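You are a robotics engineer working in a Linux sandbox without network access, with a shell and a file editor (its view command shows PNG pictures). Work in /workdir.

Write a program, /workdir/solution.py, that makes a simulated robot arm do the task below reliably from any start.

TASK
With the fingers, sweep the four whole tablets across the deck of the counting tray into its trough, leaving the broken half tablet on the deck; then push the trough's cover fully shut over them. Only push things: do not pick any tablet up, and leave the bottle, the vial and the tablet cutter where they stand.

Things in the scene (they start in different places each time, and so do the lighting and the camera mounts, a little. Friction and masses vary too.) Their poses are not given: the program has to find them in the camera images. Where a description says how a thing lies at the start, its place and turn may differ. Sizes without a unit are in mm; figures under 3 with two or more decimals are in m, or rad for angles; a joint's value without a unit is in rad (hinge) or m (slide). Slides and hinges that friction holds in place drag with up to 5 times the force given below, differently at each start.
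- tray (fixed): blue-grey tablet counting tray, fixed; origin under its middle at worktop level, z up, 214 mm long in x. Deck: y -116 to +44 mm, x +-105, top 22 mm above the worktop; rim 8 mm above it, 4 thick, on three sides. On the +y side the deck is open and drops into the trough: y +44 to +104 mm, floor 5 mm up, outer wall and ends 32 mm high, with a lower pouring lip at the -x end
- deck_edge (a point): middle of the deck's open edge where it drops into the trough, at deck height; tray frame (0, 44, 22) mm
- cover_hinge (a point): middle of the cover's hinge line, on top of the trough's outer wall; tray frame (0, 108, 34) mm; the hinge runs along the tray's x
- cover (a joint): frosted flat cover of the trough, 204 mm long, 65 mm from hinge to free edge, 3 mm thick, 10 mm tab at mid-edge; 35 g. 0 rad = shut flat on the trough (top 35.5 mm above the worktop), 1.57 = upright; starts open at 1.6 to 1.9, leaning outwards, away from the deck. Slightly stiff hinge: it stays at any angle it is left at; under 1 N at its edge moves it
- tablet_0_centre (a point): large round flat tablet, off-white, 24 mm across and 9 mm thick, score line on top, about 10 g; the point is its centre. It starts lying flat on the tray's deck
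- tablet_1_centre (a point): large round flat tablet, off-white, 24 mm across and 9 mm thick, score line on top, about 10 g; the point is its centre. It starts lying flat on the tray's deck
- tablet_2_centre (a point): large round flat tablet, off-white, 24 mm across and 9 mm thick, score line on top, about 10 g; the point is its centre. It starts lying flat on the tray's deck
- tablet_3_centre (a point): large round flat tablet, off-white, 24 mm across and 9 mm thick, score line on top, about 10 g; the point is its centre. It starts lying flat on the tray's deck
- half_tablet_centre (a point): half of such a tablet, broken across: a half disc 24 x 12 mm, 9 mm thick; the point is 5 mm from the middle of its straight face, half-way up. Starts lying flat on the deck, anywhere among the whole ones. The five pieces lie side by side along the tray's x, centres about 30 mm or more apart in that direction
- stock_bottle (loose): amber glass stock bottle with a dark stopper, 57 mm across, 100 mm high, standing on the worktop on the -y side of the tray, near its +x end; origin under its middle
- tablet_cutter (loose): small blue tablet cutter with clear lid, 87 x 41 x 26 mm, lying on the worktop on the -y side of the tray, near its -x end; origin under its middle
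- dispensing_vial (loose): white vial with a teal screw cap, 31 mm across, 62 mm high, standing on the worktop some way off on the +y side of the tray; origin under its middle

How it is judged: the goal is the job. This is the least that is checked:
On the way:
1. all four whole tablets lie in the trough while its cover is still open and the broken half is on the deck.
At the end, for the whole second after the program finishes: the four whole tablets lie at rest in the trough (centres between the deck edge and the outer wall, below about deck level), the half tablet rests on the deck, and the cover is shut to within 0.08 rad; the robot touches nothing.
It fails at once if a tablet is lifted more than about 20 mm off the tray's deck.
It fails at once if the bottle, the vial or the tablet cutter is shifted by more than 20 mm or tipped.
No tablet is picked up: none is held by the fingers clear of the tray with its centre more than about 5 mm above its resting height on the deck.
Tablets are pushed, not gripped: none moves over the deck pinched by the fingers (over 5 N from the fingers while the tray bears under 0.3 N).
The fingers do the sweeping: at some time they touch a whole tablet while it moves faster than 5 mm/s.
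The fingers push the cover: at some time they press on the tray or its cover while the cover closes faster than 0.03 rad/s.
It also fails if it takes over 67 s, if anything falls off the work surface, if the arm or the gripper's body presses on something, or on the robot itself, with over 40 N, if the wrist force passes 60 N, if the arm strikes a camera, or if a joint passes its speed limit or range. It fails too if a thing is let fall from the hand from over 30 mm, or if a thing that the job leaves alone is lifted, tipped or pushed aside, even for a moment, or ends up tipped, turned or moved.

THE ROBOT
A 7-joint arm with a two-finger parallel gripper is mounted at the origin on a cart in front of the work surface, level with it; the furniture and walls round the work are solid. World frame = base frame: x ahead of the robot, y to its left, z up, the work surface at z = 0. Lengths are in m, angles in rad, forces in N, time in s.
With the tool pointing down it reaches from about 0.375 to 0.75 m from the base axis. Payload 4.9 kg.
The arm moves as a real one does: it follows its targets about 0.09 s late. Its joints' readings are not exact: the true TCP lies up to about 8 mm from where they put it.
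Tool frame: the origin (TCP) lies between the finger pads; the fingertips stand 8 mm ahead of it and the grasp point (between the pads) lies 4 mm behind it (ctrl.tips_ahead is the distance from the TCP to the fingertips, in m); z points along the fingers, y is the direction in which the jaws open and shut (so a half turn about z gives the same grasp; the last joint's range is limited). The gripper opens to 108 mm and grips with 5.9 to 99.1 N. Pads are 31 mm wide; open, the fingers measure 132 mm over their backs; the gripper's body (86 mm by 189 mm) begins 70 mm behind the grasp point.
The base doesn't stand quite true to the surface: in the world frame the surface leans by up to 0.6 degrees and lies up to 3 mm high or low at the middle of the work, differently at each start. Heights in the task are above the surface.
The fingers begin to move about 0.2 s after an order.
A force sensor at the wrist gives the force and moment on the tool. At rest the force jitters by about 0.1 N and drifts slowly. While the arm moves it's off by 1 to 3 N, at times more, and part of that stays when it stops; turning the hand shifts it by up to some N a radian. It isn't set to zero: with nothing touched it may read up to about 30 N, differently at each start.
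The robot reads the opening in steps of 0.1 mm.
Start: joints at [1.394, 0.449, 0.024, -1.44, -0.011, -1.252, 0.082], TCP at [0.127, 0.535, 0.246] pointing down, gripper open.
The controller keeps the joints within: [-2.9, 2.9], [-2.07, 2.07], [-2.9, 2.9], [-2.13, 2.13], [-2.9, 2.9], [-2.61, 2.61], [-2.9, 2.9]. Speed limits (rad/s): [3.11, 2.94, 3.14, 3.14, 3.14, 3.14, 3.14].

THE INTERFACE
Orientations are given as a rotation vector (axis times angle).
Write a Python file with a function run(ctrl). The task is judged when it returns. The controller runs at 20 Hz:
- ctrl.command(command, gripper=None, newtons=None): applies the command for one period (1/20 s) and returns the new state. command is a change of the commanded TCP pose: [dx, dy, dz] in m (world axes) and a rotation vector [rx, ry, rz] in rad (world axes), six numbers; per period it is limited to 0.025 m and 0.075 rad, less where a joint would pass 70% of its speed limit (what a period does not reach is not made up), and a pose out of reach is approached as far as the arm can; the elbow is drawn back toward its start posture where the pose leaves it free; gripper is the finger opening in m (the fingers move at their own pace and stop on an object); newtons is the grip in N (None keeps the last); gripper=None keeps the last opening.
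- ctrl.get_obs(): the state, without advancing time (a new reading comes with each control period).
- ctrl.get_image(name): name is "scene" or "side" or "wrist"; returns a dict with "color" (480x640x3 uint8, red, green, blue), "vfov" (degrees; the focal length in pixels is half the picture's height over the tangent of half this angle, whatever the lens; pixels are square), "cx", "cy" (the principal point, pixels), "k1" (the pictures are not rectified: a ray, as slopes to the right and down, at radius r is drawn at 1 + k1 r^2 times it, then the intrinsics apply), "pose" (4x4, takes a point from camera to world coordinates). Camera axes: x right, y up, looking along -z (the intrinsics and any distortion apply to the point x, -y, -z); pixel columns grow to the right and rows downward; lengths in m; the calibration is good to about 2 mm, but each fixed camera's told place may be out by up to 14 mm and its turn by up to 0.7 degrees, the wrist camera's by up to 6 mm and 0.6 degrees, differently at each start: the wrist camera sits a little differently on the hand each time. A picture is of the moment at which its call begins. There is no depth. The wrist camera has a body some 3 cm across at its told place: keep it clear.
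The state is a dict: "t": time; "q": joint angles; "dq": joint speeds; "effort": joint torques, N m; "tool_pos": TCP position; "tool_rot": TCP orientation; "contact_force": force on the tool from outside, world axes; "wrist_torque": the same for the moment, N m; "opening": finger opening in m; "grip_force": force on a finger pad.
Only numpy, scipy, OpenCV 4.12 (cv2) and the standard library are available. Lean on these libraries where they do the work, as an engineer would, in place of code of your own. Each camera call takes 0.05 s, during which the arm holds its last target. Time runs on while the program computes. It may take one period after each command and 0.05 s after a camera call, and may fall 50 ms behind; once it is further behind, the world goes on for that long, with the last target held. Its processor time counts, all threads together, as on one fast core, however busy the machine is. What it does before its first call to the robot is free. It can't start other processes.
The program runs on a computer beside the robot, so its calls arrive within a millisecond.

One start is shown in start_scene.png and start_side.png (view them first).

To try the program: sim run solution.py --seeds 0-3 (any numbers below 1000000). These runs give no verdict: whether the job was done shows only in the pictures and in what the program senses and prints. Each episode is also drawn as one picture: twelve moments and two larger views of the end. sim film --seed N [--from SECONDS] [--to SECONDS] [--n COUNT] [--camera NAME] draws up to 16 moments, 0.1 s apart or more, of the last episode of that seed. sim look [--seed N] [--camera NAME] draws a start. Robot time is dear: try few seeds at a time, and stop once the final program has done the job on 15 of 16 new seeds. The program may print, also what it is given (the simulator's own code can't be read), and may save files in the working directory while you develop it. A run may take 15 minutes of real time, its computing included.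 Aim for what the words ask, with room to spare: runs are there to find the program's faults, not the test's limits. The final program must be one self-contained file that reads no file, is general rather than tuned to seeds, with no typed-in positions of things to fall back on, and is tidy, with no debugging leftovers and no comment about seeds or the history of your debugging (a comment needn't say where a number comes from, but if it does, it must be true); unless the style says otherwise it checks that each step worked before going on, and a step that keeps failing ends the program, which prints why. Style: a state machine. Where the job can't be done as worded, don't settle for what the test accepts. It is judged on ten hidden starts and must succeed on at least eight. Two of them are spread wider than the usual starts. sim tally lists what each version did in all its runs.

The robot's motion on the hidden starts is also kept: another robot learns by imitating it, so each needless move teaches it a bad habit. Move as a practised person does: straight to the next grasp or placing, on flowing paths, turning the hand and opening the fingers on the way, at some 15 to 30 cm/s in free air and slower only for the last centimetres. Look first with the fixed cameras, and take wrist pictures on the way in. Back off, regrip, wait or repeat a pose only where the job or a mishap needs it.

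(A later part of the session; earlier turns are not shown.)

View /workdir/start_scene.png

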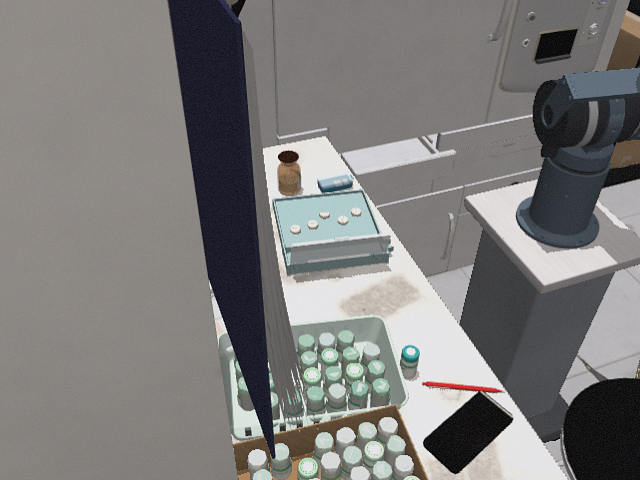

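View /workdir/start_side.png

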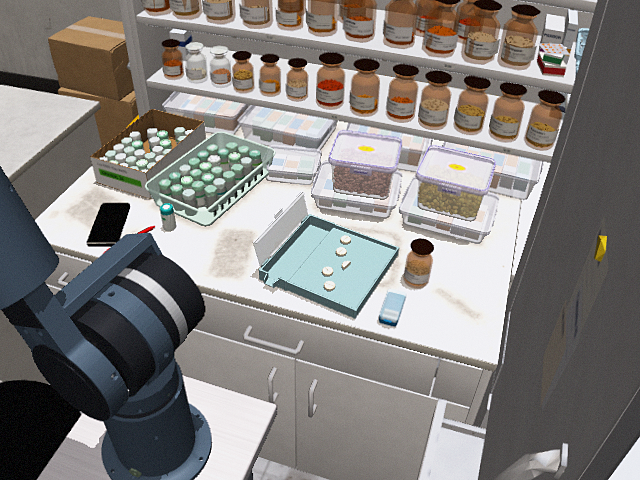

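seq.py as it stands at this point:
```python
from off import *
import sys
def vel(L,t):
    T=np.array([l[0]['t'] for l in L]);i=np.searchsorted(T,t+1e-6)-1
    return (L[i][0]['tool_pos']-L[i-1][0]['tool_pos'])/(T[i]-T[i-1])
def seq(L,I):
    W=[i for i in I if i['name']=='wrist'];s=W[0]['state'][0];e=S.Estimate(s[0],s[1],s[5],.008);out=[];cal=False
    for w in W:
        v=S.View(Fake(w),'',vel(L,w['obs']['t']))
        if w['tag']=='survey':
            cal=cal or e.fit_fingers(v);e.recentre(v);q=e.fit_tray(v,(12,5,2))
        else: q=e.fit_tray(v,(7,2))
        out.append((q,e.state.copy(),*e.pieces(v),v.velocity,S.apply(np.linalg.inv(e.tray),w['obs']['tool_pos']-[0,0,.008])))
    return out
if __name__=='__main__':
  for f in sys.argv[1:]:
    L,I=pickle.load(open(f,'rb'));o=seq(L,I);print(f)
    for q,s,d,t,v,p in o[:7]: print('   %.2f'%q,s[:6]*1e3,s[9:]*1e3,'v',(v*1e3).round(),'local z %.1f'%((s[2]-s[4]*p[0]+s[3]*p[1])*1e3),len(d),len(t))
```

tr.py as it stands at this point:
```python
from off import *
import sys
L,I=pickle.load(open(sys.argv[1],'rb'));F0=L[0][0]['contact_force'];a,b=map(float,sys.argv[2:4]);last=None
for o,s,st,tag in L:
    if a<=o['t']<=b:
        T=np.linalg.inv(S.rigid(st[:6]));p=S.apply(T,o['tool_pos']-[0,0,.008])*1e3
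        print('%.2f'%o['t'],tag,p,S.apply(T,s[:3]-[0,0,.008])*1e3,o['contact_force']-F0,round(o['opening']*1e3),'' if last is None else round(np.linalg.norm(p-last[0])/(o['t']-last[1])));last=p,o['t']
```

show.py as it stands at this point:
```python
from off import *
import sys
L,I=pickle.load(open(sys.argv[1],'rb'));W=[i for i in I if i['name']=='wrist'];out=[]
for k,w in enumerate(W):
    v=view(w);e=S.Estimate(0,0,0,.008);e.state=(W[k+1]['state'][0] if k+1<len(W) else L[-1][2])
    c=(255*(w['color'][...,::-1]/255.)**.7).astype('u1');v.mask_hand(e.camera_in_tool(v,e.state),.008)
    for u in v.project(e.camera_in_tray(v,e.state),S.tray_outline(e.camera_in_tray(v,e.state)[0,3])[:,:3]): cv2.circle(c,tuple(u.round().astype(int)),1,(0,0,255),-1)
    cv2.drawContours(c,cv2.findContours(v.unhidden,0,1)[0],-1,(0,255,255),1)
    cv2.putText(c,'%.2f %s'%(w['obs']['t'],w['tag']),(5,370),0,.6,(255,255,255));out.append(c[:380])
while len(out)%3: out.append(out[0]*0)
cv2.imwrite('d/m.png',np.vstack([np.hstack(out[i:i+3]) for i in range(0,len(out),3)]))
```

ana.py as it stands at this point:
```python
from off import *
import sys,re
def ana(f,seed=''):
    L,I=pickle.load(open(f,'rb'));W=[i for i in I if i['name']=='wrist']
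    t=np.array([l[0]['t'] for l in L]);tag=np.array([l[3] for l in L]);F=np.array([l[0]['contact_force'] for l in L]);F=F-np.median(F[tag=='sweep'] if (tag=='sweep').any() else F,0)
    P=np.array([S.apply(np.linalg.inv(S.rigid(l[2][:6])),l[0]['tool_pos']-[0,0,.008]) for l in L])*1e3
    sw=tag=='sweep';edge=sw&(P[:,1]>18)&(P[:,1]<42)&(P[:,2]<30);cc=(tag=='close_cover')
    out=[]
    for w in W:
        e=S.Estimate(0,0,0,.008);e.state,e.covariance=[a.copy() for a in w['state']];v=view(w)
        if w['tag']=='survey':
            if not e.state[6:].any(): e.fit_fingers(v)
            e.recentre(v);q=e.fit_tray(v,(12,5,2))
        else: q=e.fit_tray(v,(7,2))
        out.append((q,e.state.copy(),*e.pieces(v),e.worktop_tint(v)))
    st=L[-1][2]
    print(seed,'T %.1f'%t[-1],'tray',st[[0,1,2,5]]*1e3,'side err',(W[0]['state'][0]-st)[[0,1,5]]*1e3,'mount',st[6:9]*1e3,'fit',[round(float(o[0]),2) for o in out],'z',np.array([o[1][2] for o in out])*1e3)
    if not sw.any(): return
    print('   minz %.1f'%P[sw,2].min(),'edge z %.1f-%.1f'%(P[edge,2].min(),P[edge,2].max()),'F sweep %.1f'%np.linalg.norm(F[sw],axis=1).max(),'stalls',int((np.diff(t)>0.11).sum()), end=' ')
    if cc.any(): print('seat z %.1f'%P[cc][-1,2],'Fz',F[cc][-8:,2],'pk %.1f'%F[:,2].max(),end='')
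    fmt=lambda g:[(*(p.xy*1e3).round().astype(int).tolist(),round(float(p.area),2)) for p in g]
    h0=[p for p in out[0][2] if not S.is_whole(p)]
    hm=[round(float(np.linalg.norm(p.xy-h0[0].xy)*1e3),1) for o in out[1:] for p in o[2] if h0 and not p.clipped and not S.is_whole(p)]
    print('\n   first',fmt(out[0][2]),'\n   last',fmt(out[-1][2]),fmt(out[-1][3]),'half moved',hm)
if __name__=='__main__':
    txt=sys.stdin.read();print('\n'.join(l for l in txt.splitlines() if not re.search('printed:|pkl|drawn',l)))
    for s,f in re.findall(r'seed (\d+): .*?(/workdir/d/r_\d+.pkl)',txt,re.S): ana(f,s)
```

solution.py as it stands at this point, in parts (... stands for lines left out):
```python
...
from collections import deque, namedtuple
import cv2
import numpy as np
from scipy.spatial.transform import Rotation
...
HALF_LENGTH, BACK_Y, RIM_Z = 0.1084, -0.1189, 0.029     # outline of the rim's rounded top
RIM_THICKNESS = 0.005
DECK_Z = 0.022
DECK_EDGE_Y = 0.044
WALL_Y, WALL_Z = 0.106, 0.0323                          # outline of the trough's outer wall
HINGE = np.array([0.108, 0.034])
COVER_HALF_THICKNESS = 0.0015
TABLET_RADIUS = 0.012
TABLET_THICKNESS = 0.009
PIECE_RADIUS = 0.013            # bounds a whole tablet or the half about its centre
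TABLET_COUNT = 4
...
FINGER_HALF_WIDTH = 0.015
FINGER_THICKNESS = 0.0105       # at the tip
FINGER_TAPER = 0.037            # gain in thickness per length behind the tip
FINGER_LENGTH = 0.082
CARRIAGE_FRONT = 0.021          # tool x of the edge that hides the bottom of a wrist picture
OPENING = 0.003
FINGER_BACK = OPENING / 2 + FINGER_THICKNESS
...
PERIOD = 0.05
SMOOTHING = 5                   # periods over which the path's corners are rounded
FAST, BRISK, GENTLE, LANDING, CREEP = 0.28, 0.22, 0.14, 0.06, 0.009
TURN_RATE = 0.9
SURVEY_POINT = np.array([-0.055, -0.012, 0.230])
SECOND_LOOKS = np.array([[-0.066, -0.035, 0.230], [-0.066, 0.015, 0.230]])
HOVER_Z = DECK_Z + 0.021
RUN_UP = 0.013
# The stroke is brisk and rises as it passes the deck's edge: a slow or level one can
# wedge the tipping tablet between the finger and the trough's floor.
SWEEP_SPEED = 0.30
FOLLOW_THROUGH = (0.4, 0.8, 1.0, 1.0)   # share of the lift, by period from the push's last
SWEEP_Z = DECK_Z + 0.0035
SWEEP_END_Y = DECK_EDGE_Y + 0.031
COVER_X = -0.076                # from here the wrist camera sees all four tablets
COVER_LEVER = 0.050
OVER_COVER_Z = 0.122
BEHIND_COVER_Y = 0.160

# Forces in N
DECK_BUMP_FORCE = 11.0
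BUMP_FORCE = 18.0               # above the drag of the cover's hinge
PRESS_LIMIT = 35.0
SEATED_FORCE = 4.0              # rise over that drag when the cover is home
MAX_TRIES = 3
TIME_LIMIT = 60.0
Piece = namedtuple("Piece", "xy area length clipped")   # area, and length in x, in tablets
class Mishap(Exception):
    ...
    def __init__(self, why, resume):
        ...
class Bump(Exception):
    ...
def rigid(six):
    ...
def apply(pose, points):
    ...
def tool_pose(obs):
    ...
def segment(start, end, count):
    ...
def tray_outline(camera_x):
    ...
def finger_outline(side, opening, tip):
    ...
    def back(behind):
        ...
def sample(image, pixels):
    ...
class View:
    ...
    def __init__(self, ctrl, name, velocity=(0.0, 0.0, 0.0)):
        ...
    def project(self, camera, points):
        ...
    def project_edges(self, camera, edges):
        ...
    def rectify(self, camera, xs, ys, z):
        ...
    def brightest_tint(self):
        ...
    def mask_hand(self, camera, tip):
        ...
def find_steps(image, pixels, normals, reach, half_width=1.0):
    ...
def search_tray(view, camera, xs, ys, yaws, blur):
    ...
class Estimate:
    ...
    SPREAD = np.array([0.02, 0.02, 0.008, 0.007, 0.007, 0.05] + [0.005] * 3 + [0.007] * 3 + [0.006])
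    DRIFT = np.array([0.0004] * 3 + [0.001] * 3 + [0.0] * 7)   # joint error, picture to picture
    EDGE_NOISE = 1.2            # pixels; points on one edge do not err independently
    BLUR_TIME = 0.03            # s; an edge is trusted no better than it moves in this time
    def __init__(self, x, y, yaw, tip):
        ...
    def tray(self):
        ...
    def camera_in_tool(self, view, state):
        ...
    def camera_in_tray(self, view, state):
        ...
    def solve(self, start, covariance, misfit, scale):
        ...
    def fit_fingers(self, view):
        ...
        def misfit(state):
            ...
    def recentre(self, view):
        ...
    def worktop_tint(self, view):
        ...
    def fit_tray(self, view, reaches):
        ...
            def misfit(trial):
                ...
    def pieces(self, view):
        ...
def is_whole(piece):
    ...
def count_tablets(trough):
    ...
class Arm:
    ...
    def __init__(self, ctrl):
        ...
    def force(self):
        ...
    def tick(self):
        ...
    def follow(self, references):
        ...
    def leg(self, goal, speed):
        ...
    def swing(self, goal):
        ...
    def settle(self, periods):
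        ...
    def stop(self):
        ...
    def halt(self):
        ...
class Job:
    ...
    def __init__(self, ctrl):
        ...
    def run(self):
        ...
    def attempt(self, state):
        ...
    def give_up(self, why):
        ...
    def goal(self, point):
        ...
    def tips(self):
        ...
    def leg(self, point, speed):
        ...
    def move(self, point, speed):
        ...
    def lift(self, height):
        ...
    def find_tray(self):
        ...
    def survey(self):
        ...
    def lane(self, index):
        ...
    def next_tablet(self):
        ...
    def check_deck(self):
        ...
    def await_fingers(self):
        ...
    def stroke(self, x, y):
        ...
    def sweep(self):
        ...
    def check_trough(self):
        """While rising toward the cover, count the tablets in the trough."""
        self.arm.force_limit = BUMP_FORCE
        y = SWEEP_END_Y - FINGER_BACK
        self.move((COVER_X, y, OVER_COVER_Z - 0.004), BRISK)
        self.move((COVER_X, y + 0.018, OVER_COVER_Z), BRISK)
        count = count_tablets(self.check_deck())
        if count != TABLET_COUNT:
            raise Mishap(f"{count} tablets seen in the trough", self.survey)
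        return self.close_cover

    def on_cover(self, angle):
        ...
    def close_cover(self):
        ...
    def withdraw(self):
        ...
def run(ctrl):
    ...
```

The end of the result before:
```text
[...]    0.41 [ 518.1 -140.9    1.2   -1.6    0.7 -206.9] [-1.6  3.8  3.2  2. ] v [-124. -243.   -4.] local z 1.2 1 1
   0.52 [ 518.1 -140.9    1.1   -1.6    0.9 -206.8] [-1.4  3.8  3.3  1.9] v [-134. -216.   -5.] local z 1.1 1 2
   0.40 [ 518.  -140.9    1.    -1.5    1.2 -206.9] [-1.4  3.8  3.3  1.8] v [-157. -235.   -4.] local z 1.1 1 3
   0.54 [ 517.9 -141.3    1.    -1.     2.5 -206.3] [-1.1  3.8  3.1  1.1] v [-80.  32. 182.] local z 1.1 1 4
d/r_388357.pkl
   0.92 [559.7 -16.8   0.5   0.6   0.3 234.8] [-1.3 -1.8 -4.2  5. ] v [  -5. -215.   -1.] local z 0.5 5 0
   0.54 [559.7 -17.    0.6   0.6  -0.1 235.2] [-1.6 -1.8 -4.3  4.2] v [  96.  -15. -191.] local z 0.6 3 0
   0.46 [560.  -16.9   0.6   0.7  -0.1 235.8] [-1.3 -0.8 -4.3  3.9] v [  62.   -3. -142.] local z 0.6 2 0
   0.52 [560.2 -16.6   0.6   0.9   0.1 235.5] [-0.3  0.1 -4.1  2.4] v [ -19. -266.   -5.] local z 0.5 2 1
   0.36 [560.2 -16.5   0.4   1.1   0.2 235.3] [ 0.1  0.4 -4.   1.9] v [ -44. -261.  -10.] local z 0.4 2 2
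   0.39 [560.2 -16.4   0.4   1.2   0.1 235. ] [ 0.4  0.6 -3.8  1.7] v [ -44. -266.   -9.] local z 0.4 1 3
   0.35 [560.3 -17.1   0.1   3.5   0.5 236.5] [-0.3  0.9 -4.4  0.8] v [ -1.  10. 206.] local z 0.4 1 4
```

```bash
cd /workdir; python3 - <<'E'
s=open('ana.py').read()
a=s.index("    out=[]\n");b=s.index("    st=L[-1][2]")
s=s[:a]+"    from seq import seq\n    out=seq(L,I)\n"+s[b:]
s=s.replace("'half moved',hm)","'half moved',hm,'pic speeds',[round(float(np.linalg.norm(o[4])*1e3)) for o in out],'lag %.1f'%(st[12]*1e3))")
open('ana.py','w').write(s)
E
. ./mk.sh; mk; (sim run dev.py --seeds 1002; sim run dev.py --seeds 1005) | tee d/log1.txt | python3 ana.py; python3 tr.py d/r_385908.pkl 4.2 7.5;  python3 show.py d/r_376816.pkl
```

View /workdir/d/m.png

```text
seed 1002: ran (13.6 s)
  peaks (forces smoothed over 0.04 s; joint_speed as a share of its limit): {'wrist_N': 13.62, 'joint_speed': 0.22}
    Done: four tablets in the trough, the half on the deck, the cover shut.
1 run
seed 1005: ran (14.4 s)
  peaks (forces smoothed over 0.04 s; joint_speed as a share of its limit): {'wrist_N': 13.9, 'joint_speed': 0.21}
    Done: four tablets in the trough, the half on the deck, the cover shut.
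1 run
1002 T 12.3 tray [ 513.9 -125.2    1.1  -34.5] side err [ 6.1  5.2 34.5] mount [0.  0.5 5. ] fit [0.96, 0.42, 0.35, 0.43, 0.53, 0.39, 0.47] z [0.9 0.9 0.9 0.9 1.  1.  1.1]
   minz 24.6 edge z 24.9-27.3 F sweep 4.1 stalls 0 seat z 34.8 Fz [ 0.7  0.8  0.8  0.7  0.8  0.5  3.2 12.1] pk 15.4
   first [(-73, -12, 0.89), (-34, -21, 0.48), (-1, 13, 0.88), (33, 3, 0.88), (71, -1, 0.91)] 
   last [(-34, -22, 0.52)] [(-68, 58, 0.67), (-2, 60, 0.87), (31, 60, 0.84), (65, 58, 0.73)] half moved [0.6, 0.6] pic speeds [191, 215, 71, 56, 53, 58, 208] lag 9.3
1005 T 13.1 tray [ 528.9 -224.8   -1.9   88.2] side err [ 6.1 19.8 11.8] mount [-4.9 -0.3  3.1] fit [0.92, 0.39, 0.32, 0.43, 0.36, 0.37, 0.46] z [-2.1 -2.1 -2.2 -2.3 -2.  -1.9 -1.9]
   minz 23.8 edge z 25.3-27.9 F sweep 4.1 stalls 0 seat z 35.2 Fz [ 1.1  1.1  1.   0.9  1.   1.   1.9 12.1] pk 15.8
   first [(-72, -10, 0.82), (-39, 2, 0.91), (2, -32, 0.89), (36, -9, 0.48), (73, -30, 0.88)] 
   last [(36, -9, 0.5)] [(-67, 64, 0.61), (-37, 62, 0.86), (2, 63, 0.86), (64, 62, 0.4)] half moved [0.9, 0.5, 0.1, 0.2] pic speeds [202, 210, 70, 58, 63, 63, 207] lag 4.8
4.20 sweep [ -5.  -17.7 170.7] [  4.6 -24.5 157. ] [0.5 0.5 0.2] 67 
4.25 sweep [  0.7 -21.3 162.4] [ 10.4 -28.1 148.7] [1.4 0.4 0.8] 60 215
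4.30 sweep [  6.4 -24.8 154. ] [ 16.1 -31.6 140.4] [ 0.4  0.2 -0.1] 54 215
4.35 sweep [ 12.2 -28.4 145.7] [ 21.9 -35.2 132. ] [ 0.8  0.  -0.1] 47 214
4.40 sweep [ 17.9 -31.9 137.4] [ 27.7 -38.7 123.7] [0.2 0.3 0.3] 41 215
4.45 sweep [ 23.7 -35.5 129. ] [ 33.4 -42.3 115.4] [1.3 0.8 0.4] 34 215
4.50 sweep [ 29.4 -39.  120.7] [ 39.2 -45.9 107. ] [1.3 1.  0.6] 27 215
4.55 sweep [ 35.2 -42.6 112.3] [ 44.9 -49.4  98.7] [ 0.3 -0.5 -0.1] 21 215
4.60 sweep [ 40.9 -46.1 103.9] [ 50.7 -53.   90.3] [-0.1 -0.3  0.2] 14 215
4.65 sweep [ 46.7 -49.7  95.6] [ 56.4 -56.6  82. ] [-0.  -0.2  0.9] 8 215
4.70 sweep [ 52.4 -53.2  87.2] [ 62.2 -60.1  73.7] [ 0.4 -0.3  1.1] 5 215
4.75 sweep [ 58.1 -56.8  78.9] [ 66.8 -63.   65.6] [ 1.3  0.  -0.3] 4 214
4.80 sweep [ 63.4 -60.   70.4] [ 70.3 -65.1  57.8] [0.7 0.1 0.1] 3 210
4.90 sweep [ 69.3 -64.1  56. ] [ 72.7 -67.2  51.2] [ 1.6  0.  -1.1] 3 161
4.95 sweep [ 70.4 -65.3  52.1] [ 73.8 -67.8  45.5] [ 0.9  0.4 -0. ] 3 85
5.00 sweep [ 72.3 -66.8  48.5] [ 73.8 -67.7  41. ] [ 1.2 -0.4  0.4] 3 85
5.05 sweep [ 73.7 -67.6  44.6] [ 73.7 -67.6  37.2] [ 1.5 -0.1  0.2] 3 84
5.10 sweep [ 74.4 -67.7  40.9] [ 73.6 -67.4  34.3] [ 1.4 -0.1  0.2] 3 77
5.15 sweep [ 74.3 -67.4  37.4] [ 73.5 -67.3  31.4] [1.  0.3 0.2] 3 70
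5.25 sweep [ 73.6 -66.8  32.6] [ 73.4 -64.3  29.1] [ 0.7 -0.2 -0.2] 3 48
5.30 sweep [ 73.5 -66.2  31.1] [ 73.4 -58.4  27.3] [ 0.8 -1.3  0.6] 3 33
5.35 sweep [ 73.  -63.4  28.9] [ 73.3 -49.7  26.1] [ 0.  -2.4  0.1] 3 72
5.40 sweep [ 72.4 -57.   26.6] [ 73.4 -38.1  25.5] [ 0.5 -1.8 -0.3] 3 137
5.45 sweep [ 72.  -47.4  24.9] [ 73.4 -23.6  25.5] [ 0.8 -1.7 -0.2] 3 194
5.50 sweep [ 72.  -35.   24.3] [73.4 -9.2 25.5] [ 0.2 -1.3 -0.6] 3 249
5.55 sweep [ 72.2 -20.8  24.4] [73.4  5.2 25.5] [ 1.   0.2 -1. ] 3 284
5.60 sweep [72.6 -5.9 24.9] [73.4 19.7 25.5] [ 0.5 -0.7 -0.1] 3 298
5.65 sweep [73.1  9.1 25.5] [73.4 34.1 26.9] [ 0.2 -1.5 -1. ] 3 299
5.70 sweep [73.2 23.9 26.2] [73.4 45.7 29.7] [ 0.9 -0.8 -1.1] 3 297
5.75 sweep [73.2 37.6 27.9] [73.4 54.3 33.2] [ 0.5  0.7 -0.8] 3 277
5.80 sweep [73.3 49.1 30.7] [73.4 60.1 36.7] [ 0.8  1.2 -1. ] 3 237
5.85 sweep [73.8 57.5 34.3] [72.  60.6 40.2] [0.8 2.5 0. ] 3 181
5.90 sweep [74.  61.6 38.1] [69.3 55.8 42.3] [0.6 2.9 0.4] 3 113
5.95 sweep [72.8 60.8 41.4] [65.2 48.6 43. ] [1.6 3.1 0.3] 3 73
6.00 sweep [69.9 55.4 43.4] [59.8 39.  43. ] [1.6 2.2 0.7] 3 129
6.05 sweep [64.8 46.7 44. ] [53.1 27.  43. ] [0.6 1.4 0.1] 3 202
6.10 sweep [58.3 35.6 43.7] [46.3 15.  43. ] [-0.   0.4 -0. ] 3 257
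6.15 sweep [51.  23.2 43.4] [39.5  3.  43. ] [ 1.1  0.6 -0.4] 3 288
6.20 sweep [43.6 10.4 43.2] [32.7 -9.  43. ] [0.5 0.7 0.2] 3 295
6.25 sweep [36.4 -2.2 43.1] [ 26. -21.  43.] [0.7 0.7 0.2] 3 290
6.30 sweep [ 29.4 -14.5  43.2] [ 19.2 -33.   43. ] [-0.1  0.7  0.3] 3 283
6.35 sweep [ 22.6 -26.6  43.2] [ 12.4 -45.   43. ] [ 1.1 -0.1 -0.1] 3 278
6.40 sweep [ 15.8 -38.6  43.2] [  7.  -54.6  42.4] [ 0.8  0.1 -0.6] 3 276
6.45 sweep [  9.3 -49.7  43.1] [  3.  -61.8  41.2] [ 0.5 -0.5 -0.8] 3 258
6.50 sweep [  3.8 -59.2  42.8] [  0.2 -66.6  39.5] [ 0.1 -1.2  0.4] 3 219
6.55 sweep [ -0.2 -66.3  41.8] [ -1.1 -69.   37.2] [ 0.3 -1.2  0.2] 3 165
6.60 sweep [ -2.2 -70.6  40.1] [ -1.1 -69.   34.2] [-0.8 -1.2  0.3] 3 101
6.65 sweep [ -2.6 -72.   37.6] [ -1.1 -69.   31.3] [ 0.6 -1.1  0.6] 3 58
6.75 sweep [ -1.8 -69.8  32.1] [ -1.1 -66.   29.1] [ 0.2 -0.3 -0.2] 3 59
6.80 sweep [ -1.5 -67.8  30.2] [ -1.1 -60.1  27.3] [ 1.1 -0.8  0.2] 3 57
6.85 sweep [ -1.2 -63.8  28. ] [ -1.2 -51.3  26.1] [ 0.8 -1.4  0.2] 3 90
6.90 sweep [ -1.5 -57.   25.9] [ -1.2 -39.5  25.5] [ 0.6 -1.1 -0.6] 3 142
6.95 sweep [ -2.  -47.2  24.4] [ -1.2 -24.8  25.5] [ 1.  -1.9 -0.9] 3 199
7.00 sweep [ -2.2 -34.7  23.8] [ -1.2 -10.2  25.5] [ 0.6 -1.4 -0.7] 3 250
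7.05 sweep [ -2.  -20.4  23.9] [-1.2  4.5 25.5] [ 0.9 -0.6  0.1] 3 287
7.10 sweep [-1.7 -5.4 24.4] [-1.2 19.1 25.5] [ 0.2 -0.1  0.3] 3 301
7.15 sweep [-1.2  9.7 24.9] [-1.2 33.7 26.9] [0.4 0.2 0. ] 3 302
7.20 sweep [-1.1 24.7 25.6] [-1.2 45.4 29.7] [-0.4  0.1 -0.5] 3 299
7.25 sweep [-1.3 38.5 27.3] [-1.2 54.2 33.2] [ 0.4  1.5 -0.7] 3 280
7.30 sweep [-1.2 50.1 30.1] [-1.2 60.1 36.7] [ 1.   2.4 -1.2] 3 238
7.35 sweep [-0.6 58.4 33.7] [-2.2 60.2 40.2] [ 0.6  3.6 -1.1] 3 181
7.40 sweep [-0.3 62.5 37.5] [-4.1 54.6 42.3] [ 0.9  3.6 -0.1] 3 113
7.45 sweep [-1.  61.3 40.9] [-7.  46.3 43. ] [1.2 4.  0.7] 3 73
7.50 sweep [-3.4 55.  43. ] [-10.9  35.1  43. ] [1.5 2.7 1.3] 3 141
```

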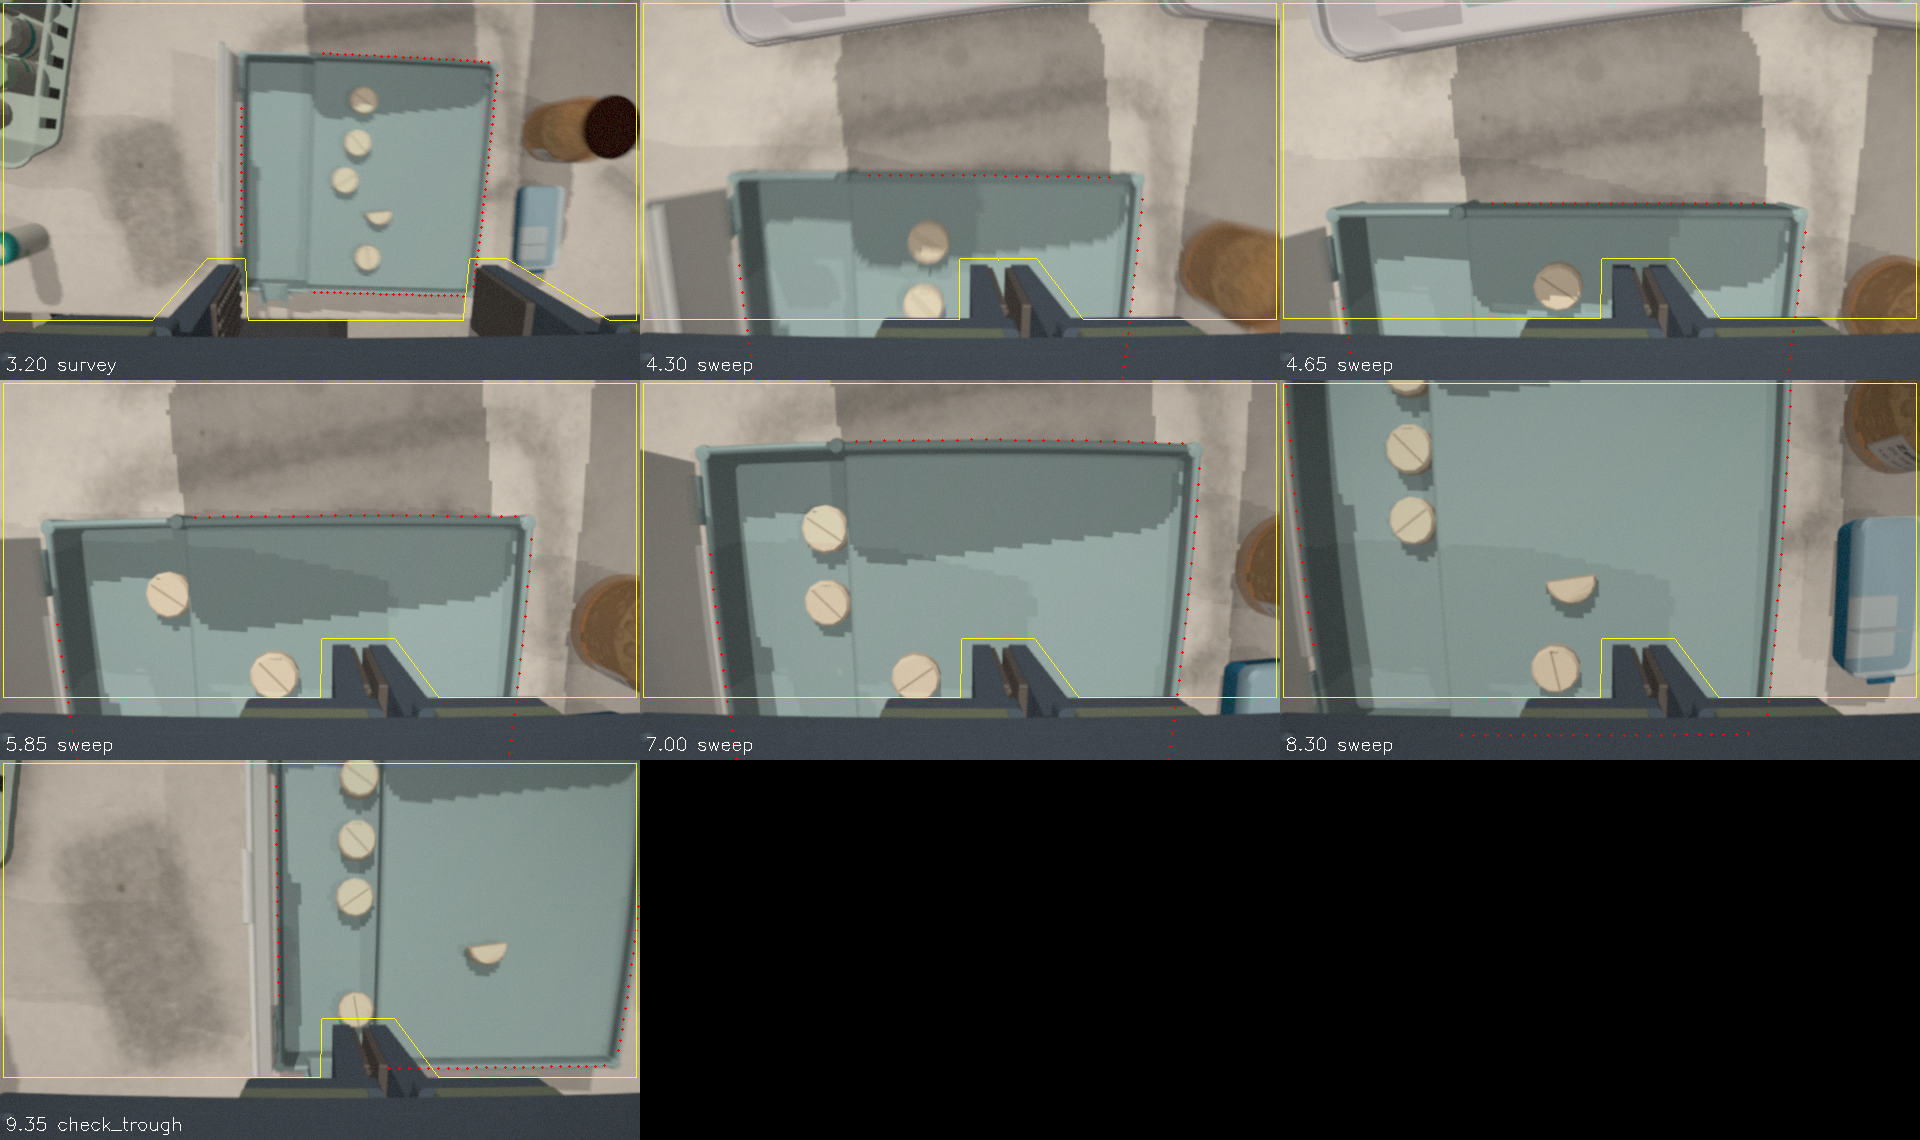

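```bash
cd /workdir; sed -i 's/^COVER_X = -0.076 /COVER_X = -0.073 /; s/(COVER_X, y + 0.018, OVER_COVER_Z)/(COVER_X, y + 0.030, OVER_COVER_Z)/' solution.py; awk 'length>100' solution.py
cat > sheet.sh <<'E'
#!/bin/bash
# usage: sheet.sh log ; trough before closing, wrist and side at the end
python3 - "$1" <<'P'
import sys,cv2,glob,os,re,subprocess,numpy as np
rows=[]
for s,T in re.findall(r'seed (\d+): ran \(([\d.]+) s',open(sys.argv[1]).read()):
    t=float(T)-4.2
    p=re.search(r'/workdir\S+png',subprocess.run(['sim','film','--seed',s,'--from','%.2f'%t,'--to','%.2f'%(t+.3),'--n','4','--camera','wrist'],capture_output=True,text=True).stdout).group()
    a=cv2.imread(p)[:330,130:600];f=cv2.imread(max(glob.glob('pics/film_*_%s.png'%s),key=os.path.getmtime))
    r=np.hstack([a,f[675:1005,200:520],f[675+100:675+430,600+170:600+470]]);cv2.putText(r,s,(3,20),0,.7,(0,0,255),2);rows.append(r)
cv2.imwrite('d/m.png',np.vstack([np.hstack(rows[i:i+2]) for i in range(0,len(rows),2)]))
P
E
sim run solution.py --seeds 2000-2007 > d/v1.txt; grep -v -e drawn -e printed d/v1.txt; ./sheet.sh d/v1.txt
```

View /workdir/d/m.png

```text
seed 2000: ran (5.8 s)
  peaks (forces smoothed over 0.04 s; joint_speed as a share of its limit): {'wrist_N': 1.89, 'joint_speed': 0.16}
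    survey: 3 whole and 2 half tablets seen on the deck, 0 in the trough; trying again
    survey: 3 whole and 1 half tablets seen on the deck, 0 in the trough; trying again
    Stopped: survey keeps failing: 1 whole and 2 half tablets seen on the deck, 0 in the trough
seed 2001: ran (14.1 s)
  peaks (forces smoothed over 0.04 s; joint_speed as a share of its limit): {'wrist_N': 14.4, 'joint_speed': 0.24}
    Done: four tablets in the trough, the half on the deck, the cover shut.
seed 2002: ran (13.2 s)
  peaks (forces smoothed over 0.04 s; joint_speed as a share of its limit): {'wrist_N': 10.97, 'joint_speed': 0.22}
    Done: four tablets in the trough, the half on the deck, the cover shut.
seed 2003: ran (5.8 s)
  peaks (forces smoothed over 0.04 s; joint_speed as a share of its limit): {'wrist_N': 1.87, 'joint_speed': 0.16}
    survey: 2 whole and 1 half tablets seen on the deck, 0 in the trough; trying again
    survey: 1 whole and 2 half tablets seen on the deck, 0 in the trough; trying again
    Stopped: survey keeps failing: 1 whole and 1 half tablets seen on the deck, 0 in the trough
seed 2004: ran (13.55 s)
  peaks (forces smoothed over 0.04 s; joint_speed as a share of its limit): {'wrist_N': 9.66, 'joint_speed': 0.23}
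    Done: four tablets in the trough, the half on the deck, the cover shut.
seed 2005: ran (14.6 s)
  peaks (forces smoothed over 0.04 s; joint_speed as a share of its limit): {'wrist_N': 13.71, 'joint_speed': 0.21}
    Done: four tablets in the trough, the half on the deck, the cover shut.
seed 2006: ran (13.0 s)
  peaks (forces smoothed over 0.04 s; joint_speed as a share of its limit): {'wrist_N': 9.88, 'joint_speed': 0.23}
    Done: four tablets in the trough, the half on the deck, the cover shut.
seed 2007: ran (14.4 s)
  peaks (forces smoothed over 0.04 s; joint_speed as a share of its limit): {'wrist_N': 9.51, 'joint_speed': 0.23}
    Done: four tablets in the trough, the half on the deck, the cover shut.
8 run
```

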